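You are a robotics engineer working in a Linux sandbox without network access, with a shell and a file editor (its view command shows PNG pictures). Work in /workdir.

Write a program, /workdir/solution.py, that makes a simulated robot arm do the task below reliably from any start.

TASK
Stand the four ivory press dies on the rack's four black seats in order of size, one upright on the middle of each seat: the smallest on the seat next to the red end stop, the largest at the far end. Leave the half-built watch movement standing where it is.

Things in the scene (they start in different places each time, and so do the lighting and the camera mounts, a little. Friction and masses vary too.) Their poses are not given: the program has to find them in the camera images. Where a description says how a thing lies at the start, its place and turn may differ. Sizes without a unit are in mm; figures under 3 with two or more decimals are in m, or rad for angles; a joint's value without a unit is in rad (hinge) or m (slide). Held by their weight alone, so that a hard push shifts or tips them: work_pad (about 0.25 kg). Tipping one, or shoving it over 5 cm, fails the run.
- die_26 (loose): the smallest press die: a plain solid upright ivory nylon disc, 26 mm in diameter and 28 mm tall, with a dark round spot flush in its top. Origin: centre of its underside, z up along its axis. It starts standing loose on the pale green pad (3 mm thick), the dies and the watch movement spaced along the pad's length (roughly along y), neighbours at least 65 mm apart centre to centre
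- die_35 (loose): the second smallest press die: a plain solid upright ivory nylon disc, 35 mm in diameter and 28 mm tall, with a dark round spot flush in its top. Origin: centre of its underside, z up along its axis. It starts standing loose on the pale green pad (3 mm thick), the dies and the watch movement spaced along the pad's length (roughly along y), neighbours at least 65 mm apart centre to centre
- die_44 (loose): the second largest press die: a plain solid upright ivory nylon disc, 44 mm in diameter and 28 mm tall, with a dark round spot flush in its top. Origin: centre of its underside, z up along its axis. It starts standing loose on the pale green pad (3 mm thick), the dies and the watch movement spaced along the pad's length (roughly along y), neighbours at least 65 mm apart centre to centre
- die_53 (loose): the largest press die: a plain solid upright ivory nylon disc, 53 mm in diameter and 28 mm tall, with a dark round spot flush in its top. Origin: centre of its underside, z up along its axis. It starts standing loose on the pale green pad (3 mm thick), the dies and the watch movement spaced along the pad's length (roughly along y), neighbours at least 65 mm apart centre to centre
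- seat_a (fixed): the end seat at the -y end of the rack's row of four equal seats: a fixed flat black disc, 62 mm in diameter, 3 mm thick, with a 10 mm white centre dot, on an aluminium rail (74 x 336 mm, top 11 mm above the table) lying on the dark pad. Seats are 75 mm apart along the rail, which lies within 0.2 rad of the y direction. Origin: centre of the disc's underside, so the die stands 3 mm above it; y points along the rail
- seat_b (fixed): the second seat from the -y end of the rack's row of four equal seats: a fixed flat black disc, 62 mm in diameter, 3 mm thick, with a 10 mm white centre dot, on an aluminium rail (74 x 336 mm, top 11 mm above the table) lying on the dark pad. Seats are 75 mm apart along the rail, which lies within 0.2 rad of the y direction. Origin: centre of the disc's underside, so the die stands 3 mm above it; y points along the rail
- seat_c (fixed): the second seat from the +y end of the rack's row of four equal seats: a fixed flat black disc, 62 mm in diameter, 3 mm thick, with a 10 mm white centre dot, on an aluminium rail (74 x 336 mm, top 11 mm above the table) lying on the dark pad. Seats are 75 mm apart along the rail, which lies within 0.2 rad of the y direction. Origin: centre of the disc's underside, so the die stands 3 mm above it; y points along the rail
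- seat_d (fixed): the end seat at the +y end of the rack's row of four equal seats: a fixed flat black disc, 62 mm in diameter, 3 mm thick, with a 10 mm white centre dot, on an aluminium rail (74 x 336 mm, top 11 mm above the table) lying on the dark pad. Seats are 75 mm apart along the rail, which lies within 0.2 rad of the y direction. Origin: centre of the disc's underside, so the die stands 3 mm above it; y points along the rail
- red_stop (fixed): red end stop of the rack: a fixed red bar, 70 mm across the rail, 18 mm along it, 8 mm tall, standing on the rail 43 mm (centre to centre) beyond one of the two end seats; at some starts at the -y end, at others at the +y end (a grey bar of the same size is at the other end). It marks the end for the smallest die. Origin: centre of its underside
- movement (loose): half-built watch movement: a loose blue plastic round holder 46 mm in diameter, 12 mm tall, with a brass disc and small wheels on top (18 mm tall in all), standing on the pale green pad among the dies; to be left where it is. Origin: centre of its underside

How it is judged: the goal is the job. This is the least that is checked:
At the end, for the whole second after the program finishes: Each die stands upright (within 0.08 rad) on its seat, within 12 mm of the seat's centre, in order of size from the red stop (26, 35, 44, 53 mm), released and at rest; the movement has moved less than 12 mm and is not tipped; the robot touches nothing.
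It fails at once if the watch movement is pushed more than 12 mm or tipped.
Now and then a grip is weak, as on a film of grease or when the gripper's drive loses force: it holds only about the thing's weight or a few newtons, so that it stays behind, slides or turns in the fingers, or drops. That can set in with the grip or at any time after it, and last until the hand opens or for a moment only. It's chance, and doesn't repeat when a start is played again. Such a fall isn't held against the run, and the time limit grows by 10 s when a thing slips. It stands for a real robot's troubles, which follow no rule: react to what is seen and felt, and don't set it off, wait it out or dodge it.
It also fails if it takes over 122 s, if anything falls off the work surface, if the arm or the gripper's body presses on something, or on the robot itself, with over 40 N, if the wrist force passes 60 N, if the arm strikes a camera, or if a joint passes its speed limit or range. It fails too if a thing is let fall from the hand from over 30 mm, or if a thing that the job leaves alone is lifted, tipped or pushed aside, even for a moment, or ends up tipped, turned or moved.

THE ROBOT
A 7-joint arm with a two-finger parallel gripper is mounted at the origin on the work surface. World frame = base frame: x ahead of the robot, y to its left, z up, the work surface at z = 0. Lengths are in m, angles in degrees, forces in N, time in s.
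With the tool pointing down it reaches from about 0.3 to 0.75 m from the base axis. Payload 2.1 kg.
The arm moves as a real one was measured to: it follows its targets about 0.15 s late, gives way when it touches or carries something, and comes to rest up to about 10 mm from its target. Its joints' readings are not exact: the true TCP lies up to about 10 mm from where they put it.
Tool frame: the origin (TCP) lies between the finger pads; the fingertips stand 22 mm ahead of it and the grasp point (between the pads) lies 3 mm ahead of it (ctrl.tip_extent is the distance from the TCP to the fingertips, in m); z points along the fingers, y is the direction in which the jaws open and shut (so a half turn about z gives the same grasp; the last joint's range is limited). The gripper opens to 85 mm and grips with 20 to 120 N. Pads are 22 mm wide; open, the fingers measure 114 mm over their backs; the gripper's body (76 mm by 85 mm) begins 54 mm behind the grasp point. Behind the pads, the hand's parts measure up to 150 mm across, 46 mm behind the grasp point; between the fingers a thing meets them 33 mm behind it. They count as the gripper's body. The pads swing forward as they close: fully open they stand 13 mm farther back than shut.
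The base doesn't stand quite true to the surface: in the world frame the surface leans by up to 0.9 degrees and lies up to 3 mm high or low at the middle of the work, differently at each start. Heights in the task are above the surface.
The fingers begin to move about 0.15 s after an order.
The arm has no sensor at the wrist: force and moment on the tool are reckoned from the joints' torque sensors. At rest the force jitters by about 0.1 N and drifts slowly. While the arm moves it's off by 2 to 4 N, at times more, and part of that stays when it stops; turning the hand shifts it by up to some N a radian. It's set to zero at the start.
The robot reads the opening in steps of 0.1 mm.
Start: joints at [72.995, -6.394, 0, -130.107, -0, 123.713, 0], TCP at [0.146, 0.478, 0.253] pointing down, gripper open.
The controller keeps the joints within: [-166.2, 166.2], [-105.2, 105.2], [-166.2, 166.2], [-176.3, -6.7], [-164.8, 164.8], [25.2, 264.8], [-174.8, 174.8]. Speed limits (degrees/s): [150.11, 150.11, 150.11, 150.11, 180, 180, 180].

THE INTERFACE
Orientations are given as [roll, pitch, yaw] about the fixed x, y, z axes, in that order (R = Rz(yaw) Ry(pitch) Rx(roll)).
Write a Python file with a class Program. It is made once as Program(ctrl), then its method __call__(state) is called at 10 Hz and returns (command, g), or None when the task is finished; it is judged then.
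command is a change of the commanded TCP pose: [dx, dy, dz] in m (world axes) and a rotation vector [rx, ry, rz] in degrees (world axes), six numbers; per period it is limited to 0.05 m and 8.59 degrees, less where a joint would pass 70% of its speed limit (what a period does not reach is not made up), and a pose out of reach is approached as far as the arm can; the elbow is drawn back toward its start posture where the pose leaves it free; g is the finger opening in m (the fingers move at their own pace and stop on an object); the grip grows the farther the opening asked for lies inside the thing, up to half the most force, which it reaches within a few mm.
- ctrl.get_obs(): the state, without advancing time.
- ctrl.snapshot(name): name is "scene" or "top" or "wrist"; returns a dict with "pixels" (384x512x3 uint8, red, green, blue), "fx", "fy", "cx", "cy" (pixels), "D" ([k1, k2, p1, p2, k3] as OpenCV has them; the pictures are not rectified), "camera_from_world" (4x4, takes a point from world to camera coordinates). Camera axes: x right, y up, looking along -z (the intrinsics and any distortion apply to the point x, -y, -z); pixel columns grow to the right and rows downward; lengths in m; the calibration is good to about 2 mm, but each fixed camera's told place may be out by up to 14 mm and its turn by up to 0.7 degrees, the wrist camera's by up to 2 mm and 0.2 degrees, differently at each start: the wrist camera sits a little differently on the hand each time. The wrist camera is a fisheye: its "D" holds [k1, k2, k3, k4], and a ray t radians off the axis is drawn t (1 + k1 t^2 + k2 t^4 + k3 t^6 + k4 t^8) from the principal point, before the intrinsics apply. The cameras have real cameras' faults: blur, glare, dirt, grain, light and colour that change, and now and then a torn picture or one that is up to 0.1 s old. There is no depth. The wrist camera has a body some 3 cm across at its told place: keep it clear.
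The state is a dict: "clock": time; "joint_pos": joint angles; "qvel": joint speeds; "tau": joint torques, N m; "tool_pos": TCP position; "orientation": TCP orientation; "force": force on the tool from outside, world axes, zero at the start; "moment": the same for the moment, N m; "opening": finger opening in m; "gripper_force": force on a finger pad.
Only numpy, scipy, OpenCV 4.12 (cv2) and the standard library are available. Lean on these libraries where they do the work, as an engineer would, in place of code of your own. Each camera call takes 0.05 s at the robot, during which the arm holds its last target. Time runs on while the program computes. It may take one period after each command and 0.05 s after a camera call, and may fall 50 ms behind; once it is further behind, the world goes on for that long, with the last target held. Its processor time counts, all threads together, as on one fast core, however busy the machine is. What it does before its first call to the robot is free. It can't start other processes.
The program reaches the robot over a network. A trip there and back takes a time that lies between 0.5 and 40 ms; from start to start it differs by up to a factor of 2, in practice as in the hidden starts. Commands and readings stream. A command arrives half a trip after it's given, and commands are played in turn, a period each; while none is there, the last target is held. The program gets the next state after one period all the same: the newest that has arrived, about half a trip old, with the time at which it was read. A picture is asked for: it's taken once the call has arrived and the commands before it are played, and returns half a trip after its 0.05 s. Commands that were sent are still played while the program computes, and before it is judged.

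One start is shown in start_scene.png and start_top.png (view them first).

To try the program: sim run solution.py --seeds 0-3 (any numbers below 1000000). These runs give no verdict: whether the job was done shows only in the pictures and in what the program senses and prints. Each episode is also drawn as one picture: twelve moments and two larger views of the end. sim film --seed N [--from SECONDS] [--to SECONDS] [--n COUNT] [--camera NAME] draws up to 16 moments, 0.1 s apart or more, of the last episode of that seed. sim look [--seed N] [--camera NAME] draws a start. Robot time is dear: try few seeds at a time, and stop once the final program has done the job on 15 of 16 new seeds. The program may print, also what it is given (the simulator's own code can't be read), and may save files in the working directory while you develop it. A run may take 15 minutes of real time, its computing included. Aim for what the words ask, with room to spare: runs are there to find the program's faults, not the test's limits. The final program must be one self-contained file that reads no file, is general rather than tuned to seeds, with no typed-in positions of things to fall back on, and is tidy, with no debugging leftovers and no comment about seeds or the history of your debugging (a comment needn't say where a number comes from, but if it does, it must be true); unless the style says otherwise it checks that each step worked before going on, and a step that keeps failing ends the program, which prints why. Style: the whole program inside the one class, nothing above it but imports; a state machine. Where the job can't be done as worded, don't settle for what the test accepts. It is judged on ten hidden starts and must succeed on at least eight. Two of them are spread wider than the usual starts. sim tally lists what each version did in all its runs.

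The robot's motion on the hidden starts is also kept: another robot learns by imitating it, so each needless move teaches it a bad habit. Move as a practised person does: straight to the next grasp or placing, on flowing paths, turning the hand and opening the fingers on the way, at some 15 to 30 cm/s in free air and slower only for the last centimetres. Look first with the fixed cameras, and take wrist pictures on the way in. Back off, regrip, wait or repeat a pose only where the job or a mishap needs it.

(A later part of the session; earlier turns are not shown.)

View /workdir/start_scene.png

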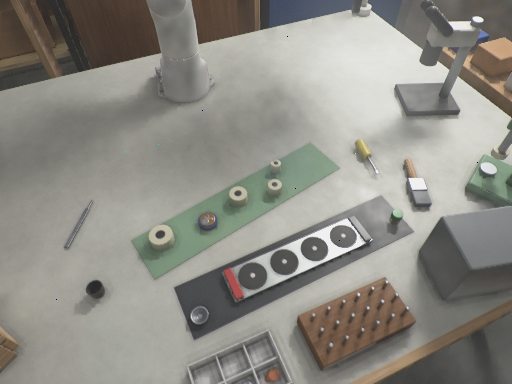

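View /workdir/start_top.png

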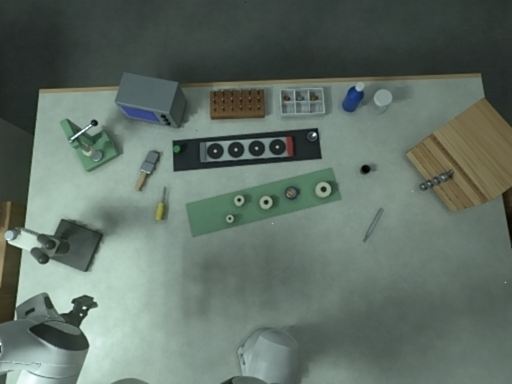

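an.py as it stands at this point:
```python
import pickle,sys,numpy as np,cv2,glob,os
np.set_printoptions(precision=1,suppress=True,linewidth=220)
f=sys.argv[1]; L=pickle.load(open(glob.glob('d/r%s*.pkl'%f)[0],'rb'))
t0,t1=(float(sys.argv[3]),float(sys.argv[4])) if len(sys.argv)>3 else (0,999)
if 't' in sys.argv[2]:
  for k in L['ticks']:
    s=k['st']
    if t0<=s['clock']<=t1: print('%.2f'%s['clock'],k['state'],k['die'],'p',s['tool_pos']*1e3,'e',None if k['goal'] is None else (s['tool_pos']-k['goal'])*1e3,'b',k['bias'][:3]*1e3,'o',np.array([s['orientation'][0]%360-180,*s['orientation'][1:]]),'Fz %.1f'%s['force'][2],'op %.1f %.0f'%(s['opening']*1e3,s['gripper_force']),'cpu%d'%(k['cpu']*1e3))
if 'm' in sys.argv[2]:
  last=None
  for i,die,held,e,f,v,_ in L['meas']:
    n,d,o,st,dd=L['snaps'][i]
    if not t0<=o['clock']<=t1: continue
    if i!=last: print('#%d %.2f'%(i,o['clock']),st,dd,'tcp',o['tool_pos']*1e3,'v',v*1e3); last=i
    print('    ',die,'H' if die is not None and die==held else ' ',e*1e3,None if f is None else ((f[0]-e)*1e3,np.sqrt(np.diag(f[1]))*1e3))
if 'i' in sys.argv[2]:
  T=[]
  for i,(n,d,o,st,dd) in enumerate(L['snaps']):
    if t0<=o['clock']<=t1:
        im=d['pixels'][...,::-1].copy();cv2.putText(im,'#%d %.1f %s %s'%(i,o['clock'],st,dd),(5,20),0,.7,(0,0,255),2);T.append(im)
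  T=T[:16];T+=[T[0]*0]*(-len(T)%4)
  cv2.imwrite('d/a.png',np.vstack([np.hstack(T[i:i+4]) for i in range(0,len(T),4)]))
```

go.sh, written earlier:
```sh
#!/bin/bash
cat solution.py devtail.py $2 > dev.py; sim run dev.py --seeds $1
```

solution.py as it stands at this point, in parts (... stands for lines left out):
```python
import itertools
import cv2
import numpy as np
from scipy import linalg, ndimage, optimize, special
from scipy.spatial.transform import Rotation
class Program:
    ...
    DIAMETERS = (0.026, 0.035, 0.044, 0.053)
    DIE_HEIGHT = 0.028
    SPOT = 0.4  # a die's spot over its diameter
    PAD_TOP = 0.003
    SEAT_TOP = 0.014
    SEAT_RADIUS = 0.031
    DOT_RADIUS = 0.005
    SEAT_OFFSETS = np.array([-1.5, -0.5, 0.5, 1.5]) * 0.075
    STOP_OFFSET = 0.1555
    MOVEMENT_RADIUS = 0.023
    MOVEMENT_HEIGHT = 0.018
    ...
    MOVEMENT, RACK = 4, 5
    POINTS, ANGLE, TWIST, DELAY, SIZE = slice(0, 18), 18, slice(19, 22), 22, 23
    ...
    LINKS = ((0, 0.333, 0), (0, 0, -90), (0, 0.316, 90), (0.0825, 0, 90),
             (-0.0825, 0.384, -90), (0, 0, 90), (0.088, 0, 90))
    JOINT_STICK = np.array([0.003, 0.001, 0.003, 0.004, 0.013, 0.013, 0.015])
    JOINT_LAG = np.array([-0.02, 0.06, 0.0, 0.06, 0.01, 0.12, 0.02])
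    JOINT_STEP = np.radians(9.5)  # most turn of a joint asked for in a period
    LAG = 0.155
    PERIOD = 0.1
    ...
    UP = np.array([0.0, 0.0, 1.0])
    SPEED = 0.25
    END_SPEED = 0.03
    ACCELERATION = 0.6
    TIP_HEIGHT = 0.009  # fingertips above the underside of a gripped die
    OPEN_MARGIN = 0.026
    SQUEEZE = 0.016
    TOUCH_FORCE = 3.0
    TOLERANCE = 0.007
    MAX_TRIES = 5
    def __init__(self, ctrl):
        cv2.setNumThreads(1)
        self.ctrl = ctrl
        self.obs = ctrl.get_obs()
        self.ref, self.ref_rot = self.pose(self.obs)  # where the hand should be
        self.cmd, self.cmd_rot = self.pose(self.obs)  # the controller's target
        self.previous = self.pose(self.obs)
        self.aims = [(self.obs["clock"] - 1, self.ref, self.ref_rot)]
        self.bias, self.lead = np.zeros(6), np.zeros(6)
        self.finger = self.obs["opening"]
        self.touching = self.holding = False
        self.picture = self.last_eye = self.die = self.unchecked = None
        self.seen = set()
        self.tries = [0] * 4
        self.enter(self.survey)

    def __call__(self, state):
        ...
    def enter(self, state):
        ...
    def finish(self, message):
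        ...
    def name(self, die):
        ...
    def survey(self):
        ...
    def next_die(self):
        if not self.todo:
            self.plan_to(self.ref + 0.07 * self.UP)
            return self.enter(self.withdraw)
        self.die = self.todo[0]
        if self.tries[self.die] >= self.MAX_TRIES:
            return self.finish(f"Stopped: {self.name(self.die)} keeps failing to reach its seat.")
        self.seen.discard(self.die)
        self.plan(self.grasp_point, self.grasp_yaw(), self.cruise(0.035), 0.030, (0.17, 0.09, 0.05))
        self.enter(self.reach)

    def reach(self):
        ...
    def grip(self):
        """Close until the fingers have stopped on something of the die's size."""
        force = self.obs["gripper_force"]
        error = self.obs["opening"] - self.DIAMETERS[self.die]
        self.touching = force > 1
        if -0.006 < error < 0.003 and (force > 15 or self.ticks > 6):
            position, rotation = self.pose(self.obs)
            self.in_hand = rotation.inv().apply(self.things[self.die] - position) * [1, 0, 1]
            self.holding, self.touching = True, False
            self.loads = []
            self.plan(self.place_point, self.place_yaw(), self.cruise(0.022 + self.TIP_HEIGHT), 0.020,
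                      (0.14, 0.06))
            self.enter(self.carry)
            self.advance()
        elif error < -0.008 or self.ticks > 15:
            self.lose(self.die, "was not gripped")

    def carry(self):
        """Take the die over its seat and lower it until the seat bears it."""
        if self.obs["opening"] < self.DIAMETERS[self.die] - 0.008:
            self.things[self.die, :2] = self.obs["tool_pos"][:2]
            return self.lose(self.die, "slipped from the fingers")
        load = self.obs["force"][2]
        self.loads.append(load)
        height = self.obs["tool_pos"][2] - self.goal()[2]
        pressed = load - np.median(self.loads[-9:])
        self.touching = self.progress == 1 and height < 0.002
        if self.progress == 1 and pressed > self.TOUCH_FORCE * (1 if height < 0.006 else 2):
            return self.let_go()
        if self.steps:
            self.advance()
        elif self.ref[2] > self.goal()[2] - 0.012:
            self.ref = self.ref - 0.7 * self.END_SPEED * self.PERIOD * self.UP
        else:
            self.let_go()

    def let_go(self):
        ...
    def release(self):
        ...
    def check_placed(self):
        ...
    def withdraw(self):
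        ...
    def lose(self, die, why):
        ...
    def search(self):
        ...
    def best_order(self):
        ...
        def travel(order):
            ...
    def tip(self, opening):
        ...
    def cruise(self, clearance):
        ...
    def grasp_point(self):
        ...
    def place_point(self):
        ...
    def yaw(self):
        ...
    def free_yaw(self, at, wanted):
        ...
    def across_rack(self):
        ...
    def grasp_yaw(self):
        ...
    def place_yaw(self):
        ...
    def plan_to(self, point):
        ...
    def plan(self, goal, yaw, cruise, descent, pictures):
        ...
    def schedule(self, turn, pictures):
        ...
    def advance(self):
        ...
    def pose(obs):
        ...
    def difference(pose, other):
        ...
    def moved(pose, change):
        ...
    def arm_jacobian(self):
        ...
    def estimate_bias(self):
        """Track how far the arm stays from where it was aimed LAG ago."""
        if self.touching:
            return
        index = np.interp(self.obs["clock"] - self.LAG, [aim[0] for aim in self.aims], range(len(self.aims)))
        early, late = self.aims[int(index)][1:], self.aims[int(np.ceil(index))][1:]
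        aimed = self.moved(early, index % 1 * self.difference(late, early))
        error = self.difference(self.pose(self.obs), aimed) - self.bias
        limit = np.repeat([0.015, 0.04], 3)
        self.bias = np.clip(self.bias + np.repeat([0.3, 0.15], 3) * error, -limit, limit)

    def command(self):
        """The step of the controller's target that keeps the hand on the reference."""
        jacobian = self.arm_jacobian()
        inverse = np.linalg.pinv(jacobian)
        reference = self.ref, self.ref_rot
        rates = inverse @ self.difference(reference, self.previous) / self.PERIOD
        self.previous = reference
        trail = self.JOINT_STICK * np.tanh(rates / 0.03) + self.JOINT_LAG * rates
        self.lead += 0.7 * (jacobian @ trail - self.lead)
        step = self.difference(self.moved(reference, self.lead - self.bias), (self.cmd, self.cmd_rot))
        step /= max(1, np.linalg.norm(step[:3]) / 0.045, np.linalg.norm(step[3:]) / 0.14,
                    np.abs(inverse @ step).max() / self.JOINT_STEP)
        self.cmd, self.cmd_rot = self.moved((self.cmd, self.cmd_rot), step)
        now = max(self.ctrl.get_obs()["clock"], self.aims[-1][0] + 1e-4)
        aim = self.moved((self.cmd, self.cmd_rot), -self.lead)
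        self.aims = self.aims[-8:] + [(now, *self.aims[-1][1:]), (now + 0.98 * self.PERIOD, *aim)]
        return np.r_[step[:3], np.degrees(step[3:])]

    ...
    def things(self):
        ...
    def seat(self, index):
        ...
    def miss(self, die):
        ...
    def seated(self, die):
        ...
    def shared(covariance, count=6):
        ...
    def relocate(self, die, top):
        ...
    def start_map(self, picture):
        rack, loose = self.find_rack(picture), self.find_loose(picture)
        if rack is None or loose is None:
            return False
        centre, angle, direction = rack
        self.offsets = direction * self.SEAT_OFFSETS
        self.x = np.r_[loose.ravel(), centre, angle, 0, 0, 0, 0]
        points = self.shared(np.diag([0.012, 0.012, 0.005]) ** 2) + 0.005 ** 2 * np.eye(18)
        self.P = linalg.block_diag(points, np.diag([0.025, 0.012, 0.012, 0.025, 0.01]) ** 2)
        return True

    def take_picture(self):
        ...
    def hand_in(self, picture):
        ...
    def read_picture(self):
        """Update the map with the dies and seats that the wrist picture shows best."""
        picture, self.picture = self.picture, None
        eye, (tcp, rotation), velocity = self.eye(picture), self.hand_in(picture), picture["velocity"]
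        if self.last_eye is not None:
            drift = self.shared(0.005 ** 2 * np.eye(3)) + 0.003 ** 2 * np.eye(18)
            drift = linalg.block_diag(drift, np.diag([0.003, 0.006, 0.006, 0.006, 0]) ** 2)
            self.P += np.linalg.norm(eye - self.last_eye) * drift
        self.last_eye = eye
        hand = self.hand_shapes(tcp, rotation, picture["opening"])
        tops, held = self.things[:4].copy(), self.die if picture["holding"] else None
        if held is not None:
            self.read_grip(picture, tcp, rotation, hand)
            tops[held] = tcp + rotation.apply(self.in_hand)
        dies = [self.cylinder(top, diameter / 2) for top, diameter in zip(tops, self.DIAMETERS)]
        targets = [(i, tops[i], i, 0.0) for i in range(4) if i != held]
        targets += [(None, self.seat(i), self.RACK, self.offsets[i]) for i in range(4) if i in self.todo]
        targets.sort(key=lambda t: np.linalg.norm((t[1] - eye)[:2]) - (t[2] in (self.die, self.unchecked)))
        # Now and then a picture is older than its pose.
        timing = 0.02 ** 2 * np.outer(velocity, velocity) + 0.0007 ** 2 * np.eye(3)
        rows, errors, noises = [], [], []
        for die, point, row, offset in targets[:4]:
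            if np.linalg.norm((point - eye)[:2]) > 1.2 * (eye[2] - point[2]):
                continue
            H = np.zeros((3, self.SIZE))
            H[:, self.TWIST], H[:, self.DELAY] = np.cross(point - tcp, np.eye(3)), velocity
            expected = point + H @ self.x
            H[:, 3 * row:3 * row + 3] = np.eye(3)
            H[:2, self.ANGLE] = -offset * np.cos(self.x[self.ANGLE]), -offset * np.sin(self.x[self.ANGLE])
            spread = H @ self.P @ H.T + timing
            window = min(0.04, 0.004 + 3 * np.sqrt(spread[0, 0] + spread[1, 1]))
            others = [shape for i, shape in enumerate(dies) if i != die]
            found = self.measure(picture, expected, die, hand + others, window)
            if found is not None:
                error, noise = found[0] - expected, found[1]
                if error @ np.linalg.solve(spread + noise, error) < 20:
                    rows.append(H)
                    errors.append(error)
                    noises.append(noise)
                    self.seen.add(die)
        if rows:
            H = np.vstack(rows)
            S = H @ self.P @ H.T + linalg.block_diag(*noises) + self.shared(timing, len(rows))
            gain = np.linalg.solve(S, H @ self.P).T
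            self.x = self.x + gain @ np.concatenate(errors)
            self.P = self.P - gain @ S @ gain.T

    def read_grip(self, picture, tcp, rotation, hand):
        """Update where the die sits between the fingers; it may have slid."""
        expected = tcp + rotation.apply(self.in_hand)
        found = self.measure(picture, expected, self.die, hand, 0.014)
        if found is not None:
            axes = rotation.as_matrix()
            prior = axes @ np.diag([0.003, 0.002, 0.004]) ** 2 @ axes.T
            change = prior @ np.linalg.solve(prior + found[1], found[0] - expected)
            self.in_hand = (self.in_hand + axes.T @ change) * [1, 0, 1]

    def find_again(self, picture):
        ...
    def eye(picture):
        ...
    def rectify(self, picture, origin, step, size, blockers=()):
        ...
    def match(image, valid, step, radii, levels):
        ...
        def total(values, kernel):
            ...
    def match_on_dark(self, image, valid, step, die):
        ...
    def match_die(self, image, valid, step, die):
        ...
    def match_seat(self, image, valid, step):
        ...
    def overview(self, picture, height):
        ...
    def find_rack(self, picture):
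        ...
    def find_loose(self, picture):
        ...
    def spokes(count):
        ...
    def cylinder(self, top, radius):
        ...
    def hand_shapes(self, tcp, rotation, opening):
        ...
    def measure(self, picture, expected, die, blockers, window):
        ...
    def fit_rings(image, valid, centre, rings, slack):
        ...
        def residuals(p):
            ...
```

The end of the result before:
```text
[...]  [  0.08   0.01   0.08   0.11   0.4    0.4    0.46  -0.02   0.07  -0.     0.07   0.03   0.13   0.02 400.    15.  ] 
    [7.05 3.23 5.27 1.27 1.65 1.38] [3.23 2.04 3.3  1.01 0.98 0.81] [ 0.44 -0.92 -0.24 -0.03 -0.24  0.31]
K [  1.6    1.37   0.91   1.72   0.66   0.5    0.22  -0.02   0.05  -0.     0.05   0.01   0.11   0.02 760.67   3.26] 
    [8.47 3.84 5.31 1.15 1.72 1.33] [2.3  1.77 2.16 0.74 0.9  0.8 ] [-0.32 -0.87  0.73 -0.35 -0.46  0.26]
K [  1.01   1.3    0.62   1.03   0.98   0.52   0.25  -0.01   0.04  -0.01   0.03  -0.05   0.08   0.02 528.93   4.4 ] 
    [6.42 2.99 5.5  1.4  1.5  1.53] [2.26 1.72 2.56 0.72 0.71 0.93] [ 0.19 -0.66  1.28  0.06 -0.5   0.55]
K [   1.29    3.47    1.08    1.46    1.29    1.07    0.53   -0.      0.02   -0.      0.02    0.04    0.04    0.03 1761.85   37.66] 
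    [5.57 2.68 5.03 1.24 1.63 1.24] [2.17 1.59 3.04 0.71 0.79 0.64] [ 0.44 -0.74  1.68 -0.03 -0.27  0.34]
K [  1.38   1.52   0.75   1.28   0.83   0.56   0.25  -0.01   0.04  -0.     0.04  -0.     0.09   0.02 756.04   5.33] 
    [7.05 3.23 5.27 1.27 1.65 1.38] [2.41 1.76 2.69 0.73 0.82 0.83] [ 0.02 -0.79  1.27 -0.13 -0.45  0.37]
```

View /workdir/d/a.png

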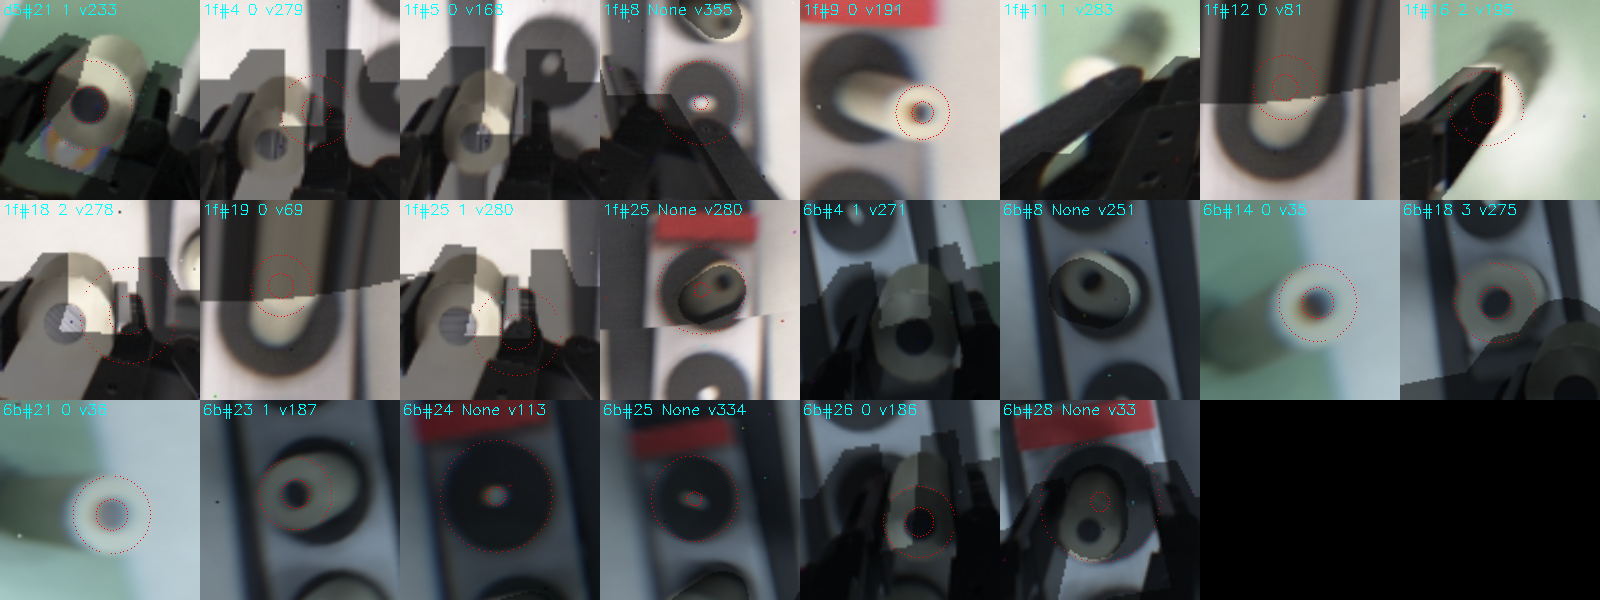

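```bash
cd /workdir; python3 - <<'E'
s=open('solution.py').read()
def rep(a,b):
    global s
    assert a in s,a
    s=s.replace(a,b)
rep("self.in_hand = (self.in_hand + axes.T @ change) * [1, 0, 1]","self.in_hand = self.in_hand + axes.T @ change")
rep("self.in_hand = rotation.inv().apply(self.things[self.die] - position) * [1, 0, 1]","self.in_hand[::2] = rotation.inv().apply(self.things[self.die] - position)[::2]")
rep("        self.finger = self.obs[\"opening\"]\n","        self.in_hand = np.zeros(3)  # the held die's top in the hand's frame\n        self.pace = 0.0\n        self.finger = self.obs[\"opening\"]\n")
rep("(0.14, 0.06))","(0.15, 0.08, 0.035))")
rep("self.touching = self.progress == 1 and height < 0.002","self.touching = self.progress == 1 and height < 0.003")
rep("""        if self.touching:
            return
        index""","""        index""")
rep("""        self.bias = np.clip(self.bias + np.repeat([0.3, 0.15], 3) * error, -limit, limit)""",
"""        # Errors at speed say little about those at rest, and contact is no error.
        gain = np.repeat([0.35, 0.15], 3) / (1 + (self.pace / 0.1) ** 2)
        if self.touching:
            gain *= [1, 1, 0, 0, 0, 0] if self.state == self.carry else 0
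        self.bias = np.clip(self.bias + gain * error, -limit, limit)""")
rep("""        rates = inverse @ self.difference(reference, self.previous) / self.PERIOD
""","""        twist = self.difference(reference, self.previous) / self.PERIOD
        self.pace += 0.5 * (np.linalg.norm(twist[:3]) - self.pace)
        rates = inverse @ twist
""")
rep("window = min(0.04,","window = min(0.05,")
rep("[0.012, 0.012, 0.005]","[0.015, 0.015, 0.005]")
rep("0.003 ** 2 * np.eye(18)","0.004 ** 2 * np.eye(18)")
rep("""        self.seen.discard(self.die)
""","""        self.seen.discard(self.die)
        rows = slice(3 * self.die, 3 * self.die + 3)
        self.P[rows, rows] += np.diag([0.004, 0.004, 0.002]) ** 2
""")
open('solution.py','w').write(s)
s=open('devtail.py').read()
s=s.replace("    def lose(","""    def let_go(s):
        print('   touch e',((s.obs['tool_pos']-s.goal())*1e3).round(1),'ih',(s.in_hand*1e3).round(1),'F %.1f'%(s.loads[-1]-np.median(s.loads[-9:])),'minG %.0f'%min([k['st']['gripper_force'] for k in s.L['ticks'][-len(s.loads):]]),end=' '); super().let_go()
    def lose(""")
open('devtail.py','w').write(s)
E
./go.sh 1-4
```

```text
seed 1: ran (25.1 s, 0.27 s of it while the program computed)
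  peaks (forces smoothed over 0.04 s; joint_speed as a share of its limit): {'wrist_N': 9.81, 'joint_speed': 0.36}
  printed:
       touch e [ 1.   0.2 -4.8] ih [ 2.8 -0.7  9.3] F 5.6 minG 59 t=7.5 die 0 miss [ 1.3 -2.7 -3.7] checks 1
       touch e [ 0.5 -0.3 -2.3] ih [ 3.2 -0.3  2. ] F 8.5 minG 62 t=13.3 die 2 miss [ 0.1 -3.2 -0.7] checks 1
       touch e [ 0.9 -0.1 -3. ] ih [ 2.3 -0.7  5.3] F 4.0 minG 60 t=18.1 die 1 miss [-0.8 -5.   0.9] checks 1
       touch e [0.5 0.2 1.3] ih [ 1.9 -0.4  0.4] F 3.3 minG 63 t=23.5 die 3 miss [ 0.5 -0.6  0.7] checks 1
    All four dies stand on their seats.
    LOG /workdir/d/rfb7fad2b.pkl twist [-0.78 -0.33  1.5 ] delay 0.004
seed 2: ran (28.47 s, 0.33 s of it while the program computed)
  peaks (forces smoothed over 0.04 s; joint_speed as a share of its limit): {'wrist_N': 10.96, 'joint_speed': 0.38}
  printed:
       touch e [-2.   1.5 -2. ] ih [ 1.8 -2.   2.2] F 4.6 minG 63 t=7.5 die 3 miss [-0.8  1.5 -4.2] checks 1
       touch e [-1.3 -0.2  0.4] ih [ 1. -2.  5.] F 3.7 minG 62 t=13.9 The 44 mm die is not seen on its seat; looking for it.
    t=13.9 die 2 miss [-4.5 -3.   4. ] checks 3
       touch e [-0.3 -0.3  4.6] ih [ 0.9 -1.9  2.4] F 4.2 minG 60 t=21.5 die 1 miss [ 0.1  2.2 -0.9] checks 1
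       touch e [-1.   0.3  3. ] ih [ 1.3 -2.3  1.3] F 5.4 minG 59 t=26.8 die 0 miss [-0.5  1.7  1.2] checks 1
    All four dies stand on their seats.
    LOG /workdir/d/r0e19add4.pkl twist [-0.62 -0.47  1.31] delay 0.001
seed 3: ran (28.17 s, 0.27 s of it while the program computed)
  peaks (forces smoothed over 0.04 s; joint_speed as a share of its limit): {'wrist_N': 9.8, 'joint_speed': 0.39}
  printed:
       touch e [ 1.   0.1 -2.6] ih [ 2.  -2.4  6.2] F 8.8 minG 59 t=7.5 die 1 miss [ 2.3 -0.7 -1.6] checks 1
    t=10.1 The 26 mm die slipped from the fingers; looking for it.
       touch e [-0.1 -0.1 -7.6] ih [ 3.4 -3.1  5.3] F -0.3 minG 59 t=16.2 die 0 miss [ 0.5 -2.6 -7. ] checks 1
       touch e [ 0.4 -0.9 -4.8] ih [ 2.9 -2.6  7.4] F 9.9 minG 61 t=21.5 die 2 miss [ 0.8 -3.  -5. ] checks 1
       touch e [ 0.5  0.3 -4.2] ih [ 1.  -1.9  3.4] F 3.7 minG 63 t=26.5 die 3 miss [ 1.   0.7 -4.4] checks 1
    All four dies stand on their seats.
    LOG /workdir/d/r76402764.pkl twist [-0.91 -0.65  1.78] delay 0.002
seed 4: ran (26.22 s, 0.28 s of it while the program computed)
  peaks (forces smoothed over 0.04 s; joint_speed as a share of its limit): {'wrist_N': 9.86, 'joint_speed': 0.4}
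  printed:
       touch e [-1.7  1.5 -0.5] ih [ 2.  -1.9  4.2] F 5.3 minG 63 t=7.4 die 3 miss [-2.5  1.6  0.9] checks 1
       touch e [-2.6 -0.4  0.2] ih [ 0.9 -1.8  1.7] F 10.1 minG 59 t=13.2 die 1 miss [-1.4 -2.2  2. ] checks 1
       touch e [-1.4 -0.2  1.4] ih [ 1.2 -1.8  0.7] F 3.0 minG 61 t=18.2 die 2 miss [-1.4 -0.6  0.8] checks 1
       touch e [-0.4 -0.7 -3.9] ih [ 2.7 -2.2  1.9] F 4.9 minG 59 t=24.6 die 0 miss [-0.5 -3.9 -1.1] checks 1
    All four dies stand on their seats.
    LOG /workdir/d/rc72e0b37.pkl twist [-0.55 -0.7   1.61] delay 0.0
seed 1 drawn, picture: /workdir/pics/film_9_1.png
seed 2 drawn, picture: /workdir/pics/film_9_2.png
seed 3 drawn, picture: /workdir/pics/film_9_3.png
seed 4 drawn, picture: /workdir/pics/film_9_4.png
4 run
```

```bash
cd /workdir; cat > zz.py <<'E'
import pickle,glob,sys,numpy as np
from solution import Program
np.set_printoptions(precision=1,suppress=True,linewidth=220)
for f in sys.argv[1:]:
    L=pickle.load(open(glob.glob('d/r%s*'%f)[0],'rb'));K=L['ticks']
    class C:
        tip_extent=.022
        def get_obs(s): return K[0]['st']
    p=Program(C());o=L['snaps'][1][2];h=np.eye(4);h[:3,3],r=p.pose(o);h[:3,:3]=r.as_matrix();p.camera_from_hand=L['snaps'][1][1]['camera_from_world']@h
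    for a,b in zip(K,K[1:]):
        d=b['die']
        if a['state']=='grip' and b['state']=='carry': t0=b['st']['clock'];ih0=b['ih'];gz=b['st']['tool_pos'][2];dz=b['x'][3*d+2]
        if a['state']=='carry' and b['state']=='release':
            M=[]
            for i,die,held,e,f0,v,(aa,k) in L['meas']:
                if die is not None and die==held and t0<L['snaps'][i][2]['clock']<b['st']['clock']:
                    pic=dict(L['snaps'][i][1],velocity=v,holding=True);p.die=die;r=p.measure(pic,e,die,*aa,**k);tp,R=p.hand_in(pic)
                    M.append(None if r is None else R.inv().apply(r[0]-tp)*1e3)
            tz=b['st']['tool_pos'][2];sz=b['x'][17]
            print(f,d,'ih0',ih0*1e3,'touch-implied %.1f'%((tz-sz-.028)*1e3),'dz grasp->touch %.1f map %.1f'%((tz-gz)*1e3,(sz+.028-dz)*1e3),*M)
    # scale checks
    by={}
    for i,die,held,e,f0,v,(aa,k) in L['meas']:
        if die is None or die!=held:
            p.die=held;r=p.measure(dict(L['snaps'][i][1],velocity=v,holding=held is not None),e,die,*aa,**k)
            if r is not None and np.sqrt(r[1][2,2])<.004: by.setdefault(i,[]).append((die,r[0]))
    S=[];Z={d:[] for d in range(4)}
    for l in by.values():
        for i,(a,pa) in enumerate(l):
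            for j,(b,pb) in enumerate(l):
                d=np.linalg.norm((pa-pb)[:2])
                if a is None and b is None and i<j and d<.09: S.append(d*1e3)
                if a is not None and b is None and .06<d<.085: Z[a].append((pa-pb)[2]*1e3)
    print('  spacing',np.median(S).round(1),len(S),{d:np.array(z) for d,z in Z.items()})
E
python3 zz.py fb7f 0e19 7640 c72e d500; python3 rp.py f 0e19 fb7f 7640 c72e; python3 an.py 7640 t 8.5 13
```

View /workdir/d/a.png

```text
fb7f 0 ih0 [0.1 0.  5.1] touch-implied 4.5 dz grasp->touch 11.2 map 11.8 None None [ 4.4 -1.1 11.8]
fb7f 2 ih0 [ 2.1 -0.7  3.7] touch-implied -0.2 dz grasp->touch 11.8 map 15.8 [ 3.5 -0.4  2.4] [ 3.1 -0.3  1.9] [ 3.1 -0.3  2. ]
fb7f 1 ih0 [ 0.1 -0.3  5.2] touch-implied 2.4 dz grasp->touch 11.5 map 14.3 [ 1.5 -0.6  4.5] [ 1.3 -0.5  3.9] [ 2.6 -0.8  5.9]
fb7f 3 ih0 [ 0.8 -0.7  2.3] touch-implied 1.7 dz grasp->touch 12.3 map 12.9 None None [ 1.8 -0.4  0.3]
  spacing 74.0 7 {0: array([25.4, 24.3]), 1: array([], dtype=float64), 2: array([28.4, 28.2, 26.3, 28.5, 29.2, 33.8, 25.3, 32.7, 33. , 32.5, 24.3, 25.8, 26.1, 23.6]), 3: array([], dtype=float64)}
0e19 3 ih0 [0.  0.  1.8] touch-implied 0.2 dz grasp->touch 11.1 map 12.7 [ 1.4 -1.8  1.4] [ 1.6 -1.8  1.6] [ 2.  -2.   2.4]
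0e19 2 ih0 [-0.6 -2.   4. ] touch-implied 5.4 dz grasp->touch 14.9 map 13.5 [ 1.3 -2.   5.3] [ 1.1 -2.   5. ] [ 1. -2.  5.]
0e19 1 ih0 [-0.  -2.   4.7] touch-implied 7.1 dz grasp->touch 15.0 map 12.7 [ 1.6 -2.1  3.4] [ 1.2 -1.9  2.9] [ 0.8 -1.9  2.2]
0e19 0 ih0 [ 0.7 -1.9  3.7] touch-implied 4.3 dz grasp->touch 15.3 map 14.7 [ 4.3 -2.8  6.5] [ 1.1 -2.2  0.9] [ 1.  -2.2  0.7]
  spacing 73.4 3 {0: array([], dtype=float64), 1: array([], dtype=float64), 2: array([], dtype=float64), 3: array([], dtype=float64)}
7640 1 ih0 [-0.3  0.   5. ] touch-implied 3.6 dz grasp->touch 6.8 map 8.2 [ 2.4 -2.4  6.9] [ 2.  -2.3  6.1] [ 2.1 -2.4  6.2]
7640 0 ih0 [ 0.2 -2.4  3.6] touch-implied -2.3 dz grasp->touch 8.1 map 14.0 [ 3.3 -3.2  5.3] [ 2.9 -3.   4.7] [ 3.7 -3.1  5.9]
7640 2 ih0 [-0.2 -3.1  4.1] touch-implied 2.6 dz grasp->touch 6.7 map 8.1 [ 2.4 -2.5  6.6] [ 2.7 -2.5  7.1] [ 3.1 -2.6  7.7]
7640 3 ih0 [ 0.4 -2.6  3.3] touch-implied -0.9 dz grasp->touch 7.0 map 11.2 [ 1.7 -2.   4.3] [ 1.5 -2.1  4.2] [ 0.8 -1.9  3.1]
  spacing 75.3 4 {0: array([], dtype=float64), 1: array([25.1, 18.2, 25.7]), 2: array([], dtype=float64), 3: array([], dtype=float64)}
c72e 3 ih0 [-0.4  0.   2.1] touch-implied 3.8 dz grasp->touch 10.9 map 9.2 [ 1.5 -1.7  3.5] [ 2.  -1.8  4.2] [ 2.1 -1.9  4.4]
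c72e 1 ih0 [-0.3 -1.9  4. ] touch-implied 2.0 dz grasp->touch 9.1 map 11.2 [ 0.8 -1.9  2.3] [ 0.3 -1.6  0.8] [ 1.  -1.8  1.9]
c72e 2 ih0 [ 0.3 -1.8  2.2] touch-implied 2.1 dz grasp->touch 10.5 map 10.6 [ 1.7 -1.9  1.8] [ 1.1 -1.8  0.5] None
c72e 0 ih0 [-0.6 -1.8  3.8] touch-implied -2.1 dz grasp->touch 9.5 map 15.4 [ 2.8 -2.   2.1] [ 2.4 -2.2  1.3] [ 2.9 -2.2  2.1]
  spacing 74.5 4 {0: array([], dtype=float64), 1: array([30.1]), 2: array([], dtype=float64), 3: array([32.5, 31.7, 32.8, 32.5, 31.9, 32.1, 34.7, 33.6])}
d500 2 ih0 [0.7 0.  3.2] touch-implied -1.1 dz grasp->touch 12.3 map 16.5 [ 3.4 -2.2  2.2] [ 2.9 -2.2  1.3]
d500 3 ih0 [-0.1 -0.   0.4] touch-implied -2.3 dz grasp->touch 12.9 map 15.6 [-0.3 -2.2 -3.9] [-0.2 -2.2 -3.7]
d500 0 ih0 [-1.2  0.   3.9] touch-implied -2.9 dz grasp->touch 8.5 map 15.3 [ 1.1 -2.9  3.2] [-0.1 -2.9  1.2]
d500 1 ih0 [-0.2  0.   1.7] touch-implied -4.5 dz grasp->touch 12.9 map 19.1 None [-0.3 -2.4 -3. ]
  spacing 74.9 2 {0: array([23.1, 21.4, 24.6, 26.8]), 1: array([], dtype=float64), 2: array([23.3, 33.3, 27.9, 28.5, 23.7, 30.5, 31.2, 32.8, 32. , 32.8, 29.9]), 3: array([], dtype=float64)}
382 362 0.013456889693717286
0 0 25 [ 0.  -0.2 -0.2] [0. 1. 1.]
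0 0.12 97 [ 0.  -0.5 -0.5] [0.  2.2 2.2]
0 0.22 148 [ 0.  -0.2 -0.2] [0.  2.7 2.7]
1 0 7 [ 0.  -0.3 -0.3] [0.  0.9 0.9]
1 0.12 31 [ 0.  -0.2 -0.2] [0.  2.3 2.3]
1 0.22 54 [0.  0.5 0.5] [0. 2. 2.]
8.64 reach 0 p [ 592.9 -144.8   79.3] e [-0.9  0.1 46.2] b [-0.4  0.4  0.4] o [-0.2  0.9 86.7] Fz -2.3 op 51.9 0 cpu22
8.74 reach 0 p [ 595.7 -147.1   68.9] e [ 2.  -2.2 35.8] b [-0.1  0.1 -0.1] o [ 0.   0.7 86.8] Fz -0.7 op 51.9 0 cpu1
8.84 reach 0 p [ 595.2 -146.8   57.6] e [ 1.5 -1.9 24.5] b [-0.  -0.  -0.6] o [ 0.2  0.6 86.7] Fz -1.6 op 51.9 0 cpu1
8.94 reach 0 p [ 594.1 -145.8   48.1] e [ 0.4 -1.  15.1] b [-0.  -0.1 -1.5] o [ 0.3  0.5 86.7] Fz -2.1 op 51.9 0 cpu1
9.04 reach 0 p [ 593.8 -145.2   42.7] e [ 0.1 -0.4  9.7] b [-0.  -0.2 -2.1] o [ 0.3  0.5 86.7] Fz -2.3 op 51.9 0 cpu1
9.14 grip 0 p [ 593.9 -145.1   40.4] e [ 0.2 -0.2  7.3] b [ 0.  -0.2 -2. ] o [ 0.3  0.4 86.7] Fz -0.9 op 51.9 0 cpu1
9.24 grip 0 p [ 593.9 -145.    39.2] e [ 0.2 -0.1  6.1] b [ 0.  -0.2 -1.3] o [ 0.2  0.2 86.6] Fz -0.3 op 51.9 0 cpu1
9.34 grip 0 p [ 593.4 -144.8   37.8] e [-0.3  0.   4.7] b [-0.1 -0.2 -0.3] o [ 0.3  0.1 86.6] Fz -1.7 op 47.3 0 cpu1
9.44 grip 0 p [ 592.6 -144.5   36.5] e [-1.1  0.4  3.4] b [-0.4 -0.   0.4] o [ 0.4 -0.  86.5] Fz -1.9 op 32.5 0 cpu1
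9.54 carry 0 p [ 592.5 -144.4   36.6] e [ 152.  -116.8   -8.7] b [-0.7  0.1  1.2] o [ 0.4 -0.1 86.5] Fz 0.4 op 22.7 59 cpu2
9.64 carry 0 p [ 592.3 -144.2   36.3] e [ 151.8 -116.7   -9. ] b [-1.   0.2  1.9] o [ 0.4 -0.2 86.5] Fz 2.6 op 22.7 59 cpu1
9.74 carry 0 p [ 592.4 -144.3   36.4] e [ 152.  -116.7   -8.9] b [-1.2  0.3  1.8] o [ 0.4 -0.3 86.4] Fz 0.6 op 22.7 59 cpu1
9.84 carry 0 p [ 593.2 -144.2   38. ] e [ 152.7 -116.7   -7.3] b [-1.2  0.4  0.9] o [ 0.3 -0.3 86.4] Fz -3.8 op 24.7 2 cpu1
9.94 carry 0 p [ 594.3 -143.7   46.7] e [ 153.9 -116.1    1.4] b [-1.   0.5 -0.2] o [ 0.1 -0.4 86.5] Fz -2.1 op 24.6 1 cpu2
10.04 carry 0 p [ 594.3 -142.1   62.3] e [ 153.9 -114.5   17. ] b [-0.5  0.5 -0.7] o [ 0.  -0.5 86.6] Fz -2.5 op 20.4 0 cpu1
10.14 search 0 p [ 589.9 -138.    77.5] e [  0.    0.  -42.5] b [ 0.1  0.3 -0.7] o [-0.5 -0.6 86.5] Fz -0.8 op 10.0 0 cpu2
10.24 search 0 p [ 575.6 -128.9   86.9] e [-14.2   9.1 -33.1] b [ 1.3 -0.3 -0.5] o [-0.2 -0.8 86.4] Fz -1.9 op 10.0 0 cpu1
10.34 search 0 p [ 560.9 -118.8   91.2] e [-29.   19.2 -28.8] b [ 1.3 -0.2 -0. ] o [ 0.3 -1.  86.6] Fz -1.2 op 14.7 0 cpu1
10.44 search 0 p [ 556.4 -115.2   93.2] e [-33.5  22.8 -26.8] b [0.6 0.5 0.2] o [ 0.4 -1.1 86.8] Fz -2.9 op 29.5 0 cpu1
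10.54 search 0 p [ 557.8 -115.8   97.1] e [-32.   22.3 -22.9] b [ 0.4  0.9 -0.3] o [ 0.1 -0.9 86.9] Fz -2.9 op 44.5 0 cpu1
10.64 search 0 p [ 560.2 -116.4  105.5] e [-29.6  21.6 -14.5] b [ 0.6  1.2 -0.9] o [-0.3 -0.7 87. ] Fz -3.5 op 51.9 0 cpu1
10.74 search 0 p [ 564.1 -117.9  115.7] e [-25.8  20.2  -4.3] b [ 0.9  1.6 -0.8] o [-0.6 -0.7 87.1] Fz -2.2 op 51.9 0 cpu1
10.84 search 0 p [ 570.4 -122.4  123.3] e [-19.5  15.6   3.3] b [ 0.8  2.  -0.1] o [-0.8 -0.6 86.8] Fz -0.6 op 51.9 0 cpu1
10.94 search 0 p [ 578.1 -129.5  127.3] e [-11.7   8.5   7.3] b [0.3 2.4 1.3] o [-1.  -0.6 86.3] Fz -1.5 op 51.9 0 cpu2
11.04 search 0 p [ 584.9 -135.8  125.6] e [-5.   2.2  5.6] b [-0.3  2.4  2.5] o [-1.  -0.5 86. ] Fz -1.0 op 51.9 0 cpu1
11.14 reach 0 p [ 587.8 -138.2  120.5] e [-4.3  5.3 90. ] b [-0.7  2.3  2. ] o [-0.8 -0.4 85.9] Fz -1.6 op 51.9 0 cpu47
11.31 reach 0 p [ 588.1 -137.3  116.2] e [-4.   6.1 85.6] b [-1.2  2.6  0.8] o [-0.5 -0.4 86.1] Fz -3.1 op 51.9 0 cpu1
11.41 reach 0 p [ 589.  -137.2  116.9] e [-3.1  6.3 86.3] b [-1.2  2.8  0.3] o [-0.5 -0.3 86.3] Fz -2.5 op 51.9 0 cpu1
11.51 reach 0 p [ 589.7 -137.6  117.2] e [-2.4  5.9 86.6] b [-1.2  2.9  0.4] o [-0.6 -0.2 86.3] Fz -2.7 op 51.9 0 cpu1
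11.61 reach 0 p [ 589.7 -139.1  112.9] e [-2.4  4.4 82.4] b [-1.4  3.   0.9] o [-0.4 -0.2 86.2] Fz -0.6 op 51.9 0 cpu1
11.71 reach 0 p [ 590.  -141.7   99.8] e [-2.1  1.8 69.2] b [-1.6  3.   1.2] o [-0.4 -0.1 86. ] Fz 0.8 op 51.9 0 cpu1
11.81 reach 0 p [ 589.4 -143.4   79.9] e [-2.7  0.1 49.3] b [-1.9  3.   0.6] o [-0.2 -0.  86. ] Fz -2.5 op 51.9 0 cpu5
11.97 reach 0 p [ 590.4 -143.4   54.9] e [-1.9 -1.  23.8] b [-2.3  3.  -1.9] o [-0.   0.1 86.1] Fz -2.8 op 51.9 0 cpu17
12.07 reach 0 p [ 593.  -143.5   54. ] e [ 0.6 -1.1 22.9] b [-1.9  3.  -3.7] o [-0.2  0.1 86.1] Fz -2.7 op 51.9 0 cpu1
12.18 reach 0 p [ 596.6 -144.    56.8] e [ 4.3 -1.6 25.7] b [-0.9  2.8 -3.9] o [-0.6  0.2 86.2] Fz -1.8 op 51.9 0 cpu1
12.28 reach 0 p [ 596.5 -143.3   56. ] e [ 4.2 -0.9 24.9] b [-0.2  2.7 -2.9] o [-0.5  0.1 86.2] Fz -1.4 op 51.9 0 cpu1
12.38 reach 0 p [ 594.7 -142.6   51.7] e [ 2.4 -0.2 20.6] b [ 0.1  2.7 -1.7] o [-0.1  0.  86.2] Fz 0.1 op 51.9 0 cpu1
12.47 grip 0 p [ 592.8 -142.5   45.4] e [ 0.5 -0.1 14.4] b [ 0.   2.7 -0.9] o [ 0.2  0.  86.2] Fz -2.4 op 51.9 0 cpu1
12.57 grip 0 p [ 591.7 -142.7   39.1] e [-0.7 -0.3  8. ] b [-0.2  2.7 -0.5] o [ 0.4  0.  86.3] Fz -2.2 op 51.9 0 cpu1
12.68 grip 0 p [ 591.  -142.8   34.1] e [-1.3 -0.4  3. ] b [-0.6  2.6 -0.3] o [ 0.5  0.1 86.3] Fz -2.6 op 47.3 0 cpu1
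12.78 grip 0 p [ 590.1 -142.5   31.6] e [-2.3 -0.1  0.5] b [-1.2  2.6 -0.3] o [ 0.6  0.  86.4] Fz -1.5 op 32.5 0 cpu1
12.88 carry 0 p [ 590.9 -142.5   32.3] e [ 150.4 -114.3  -10.7] b [-1.4  2.6  0.1] o [ 0.6  0.1 86.5] Fz -1.6 op 22.9 59 cpu2
12.97 carry 0 p [ 591.1 -142.4   32.4] e [ 150.7 -114.1  -10.6] b [-1.6  2.6  0.4] o [ 0.5  0.1 86.5] Fz -3.1 op 22.9 59 cpu1
```

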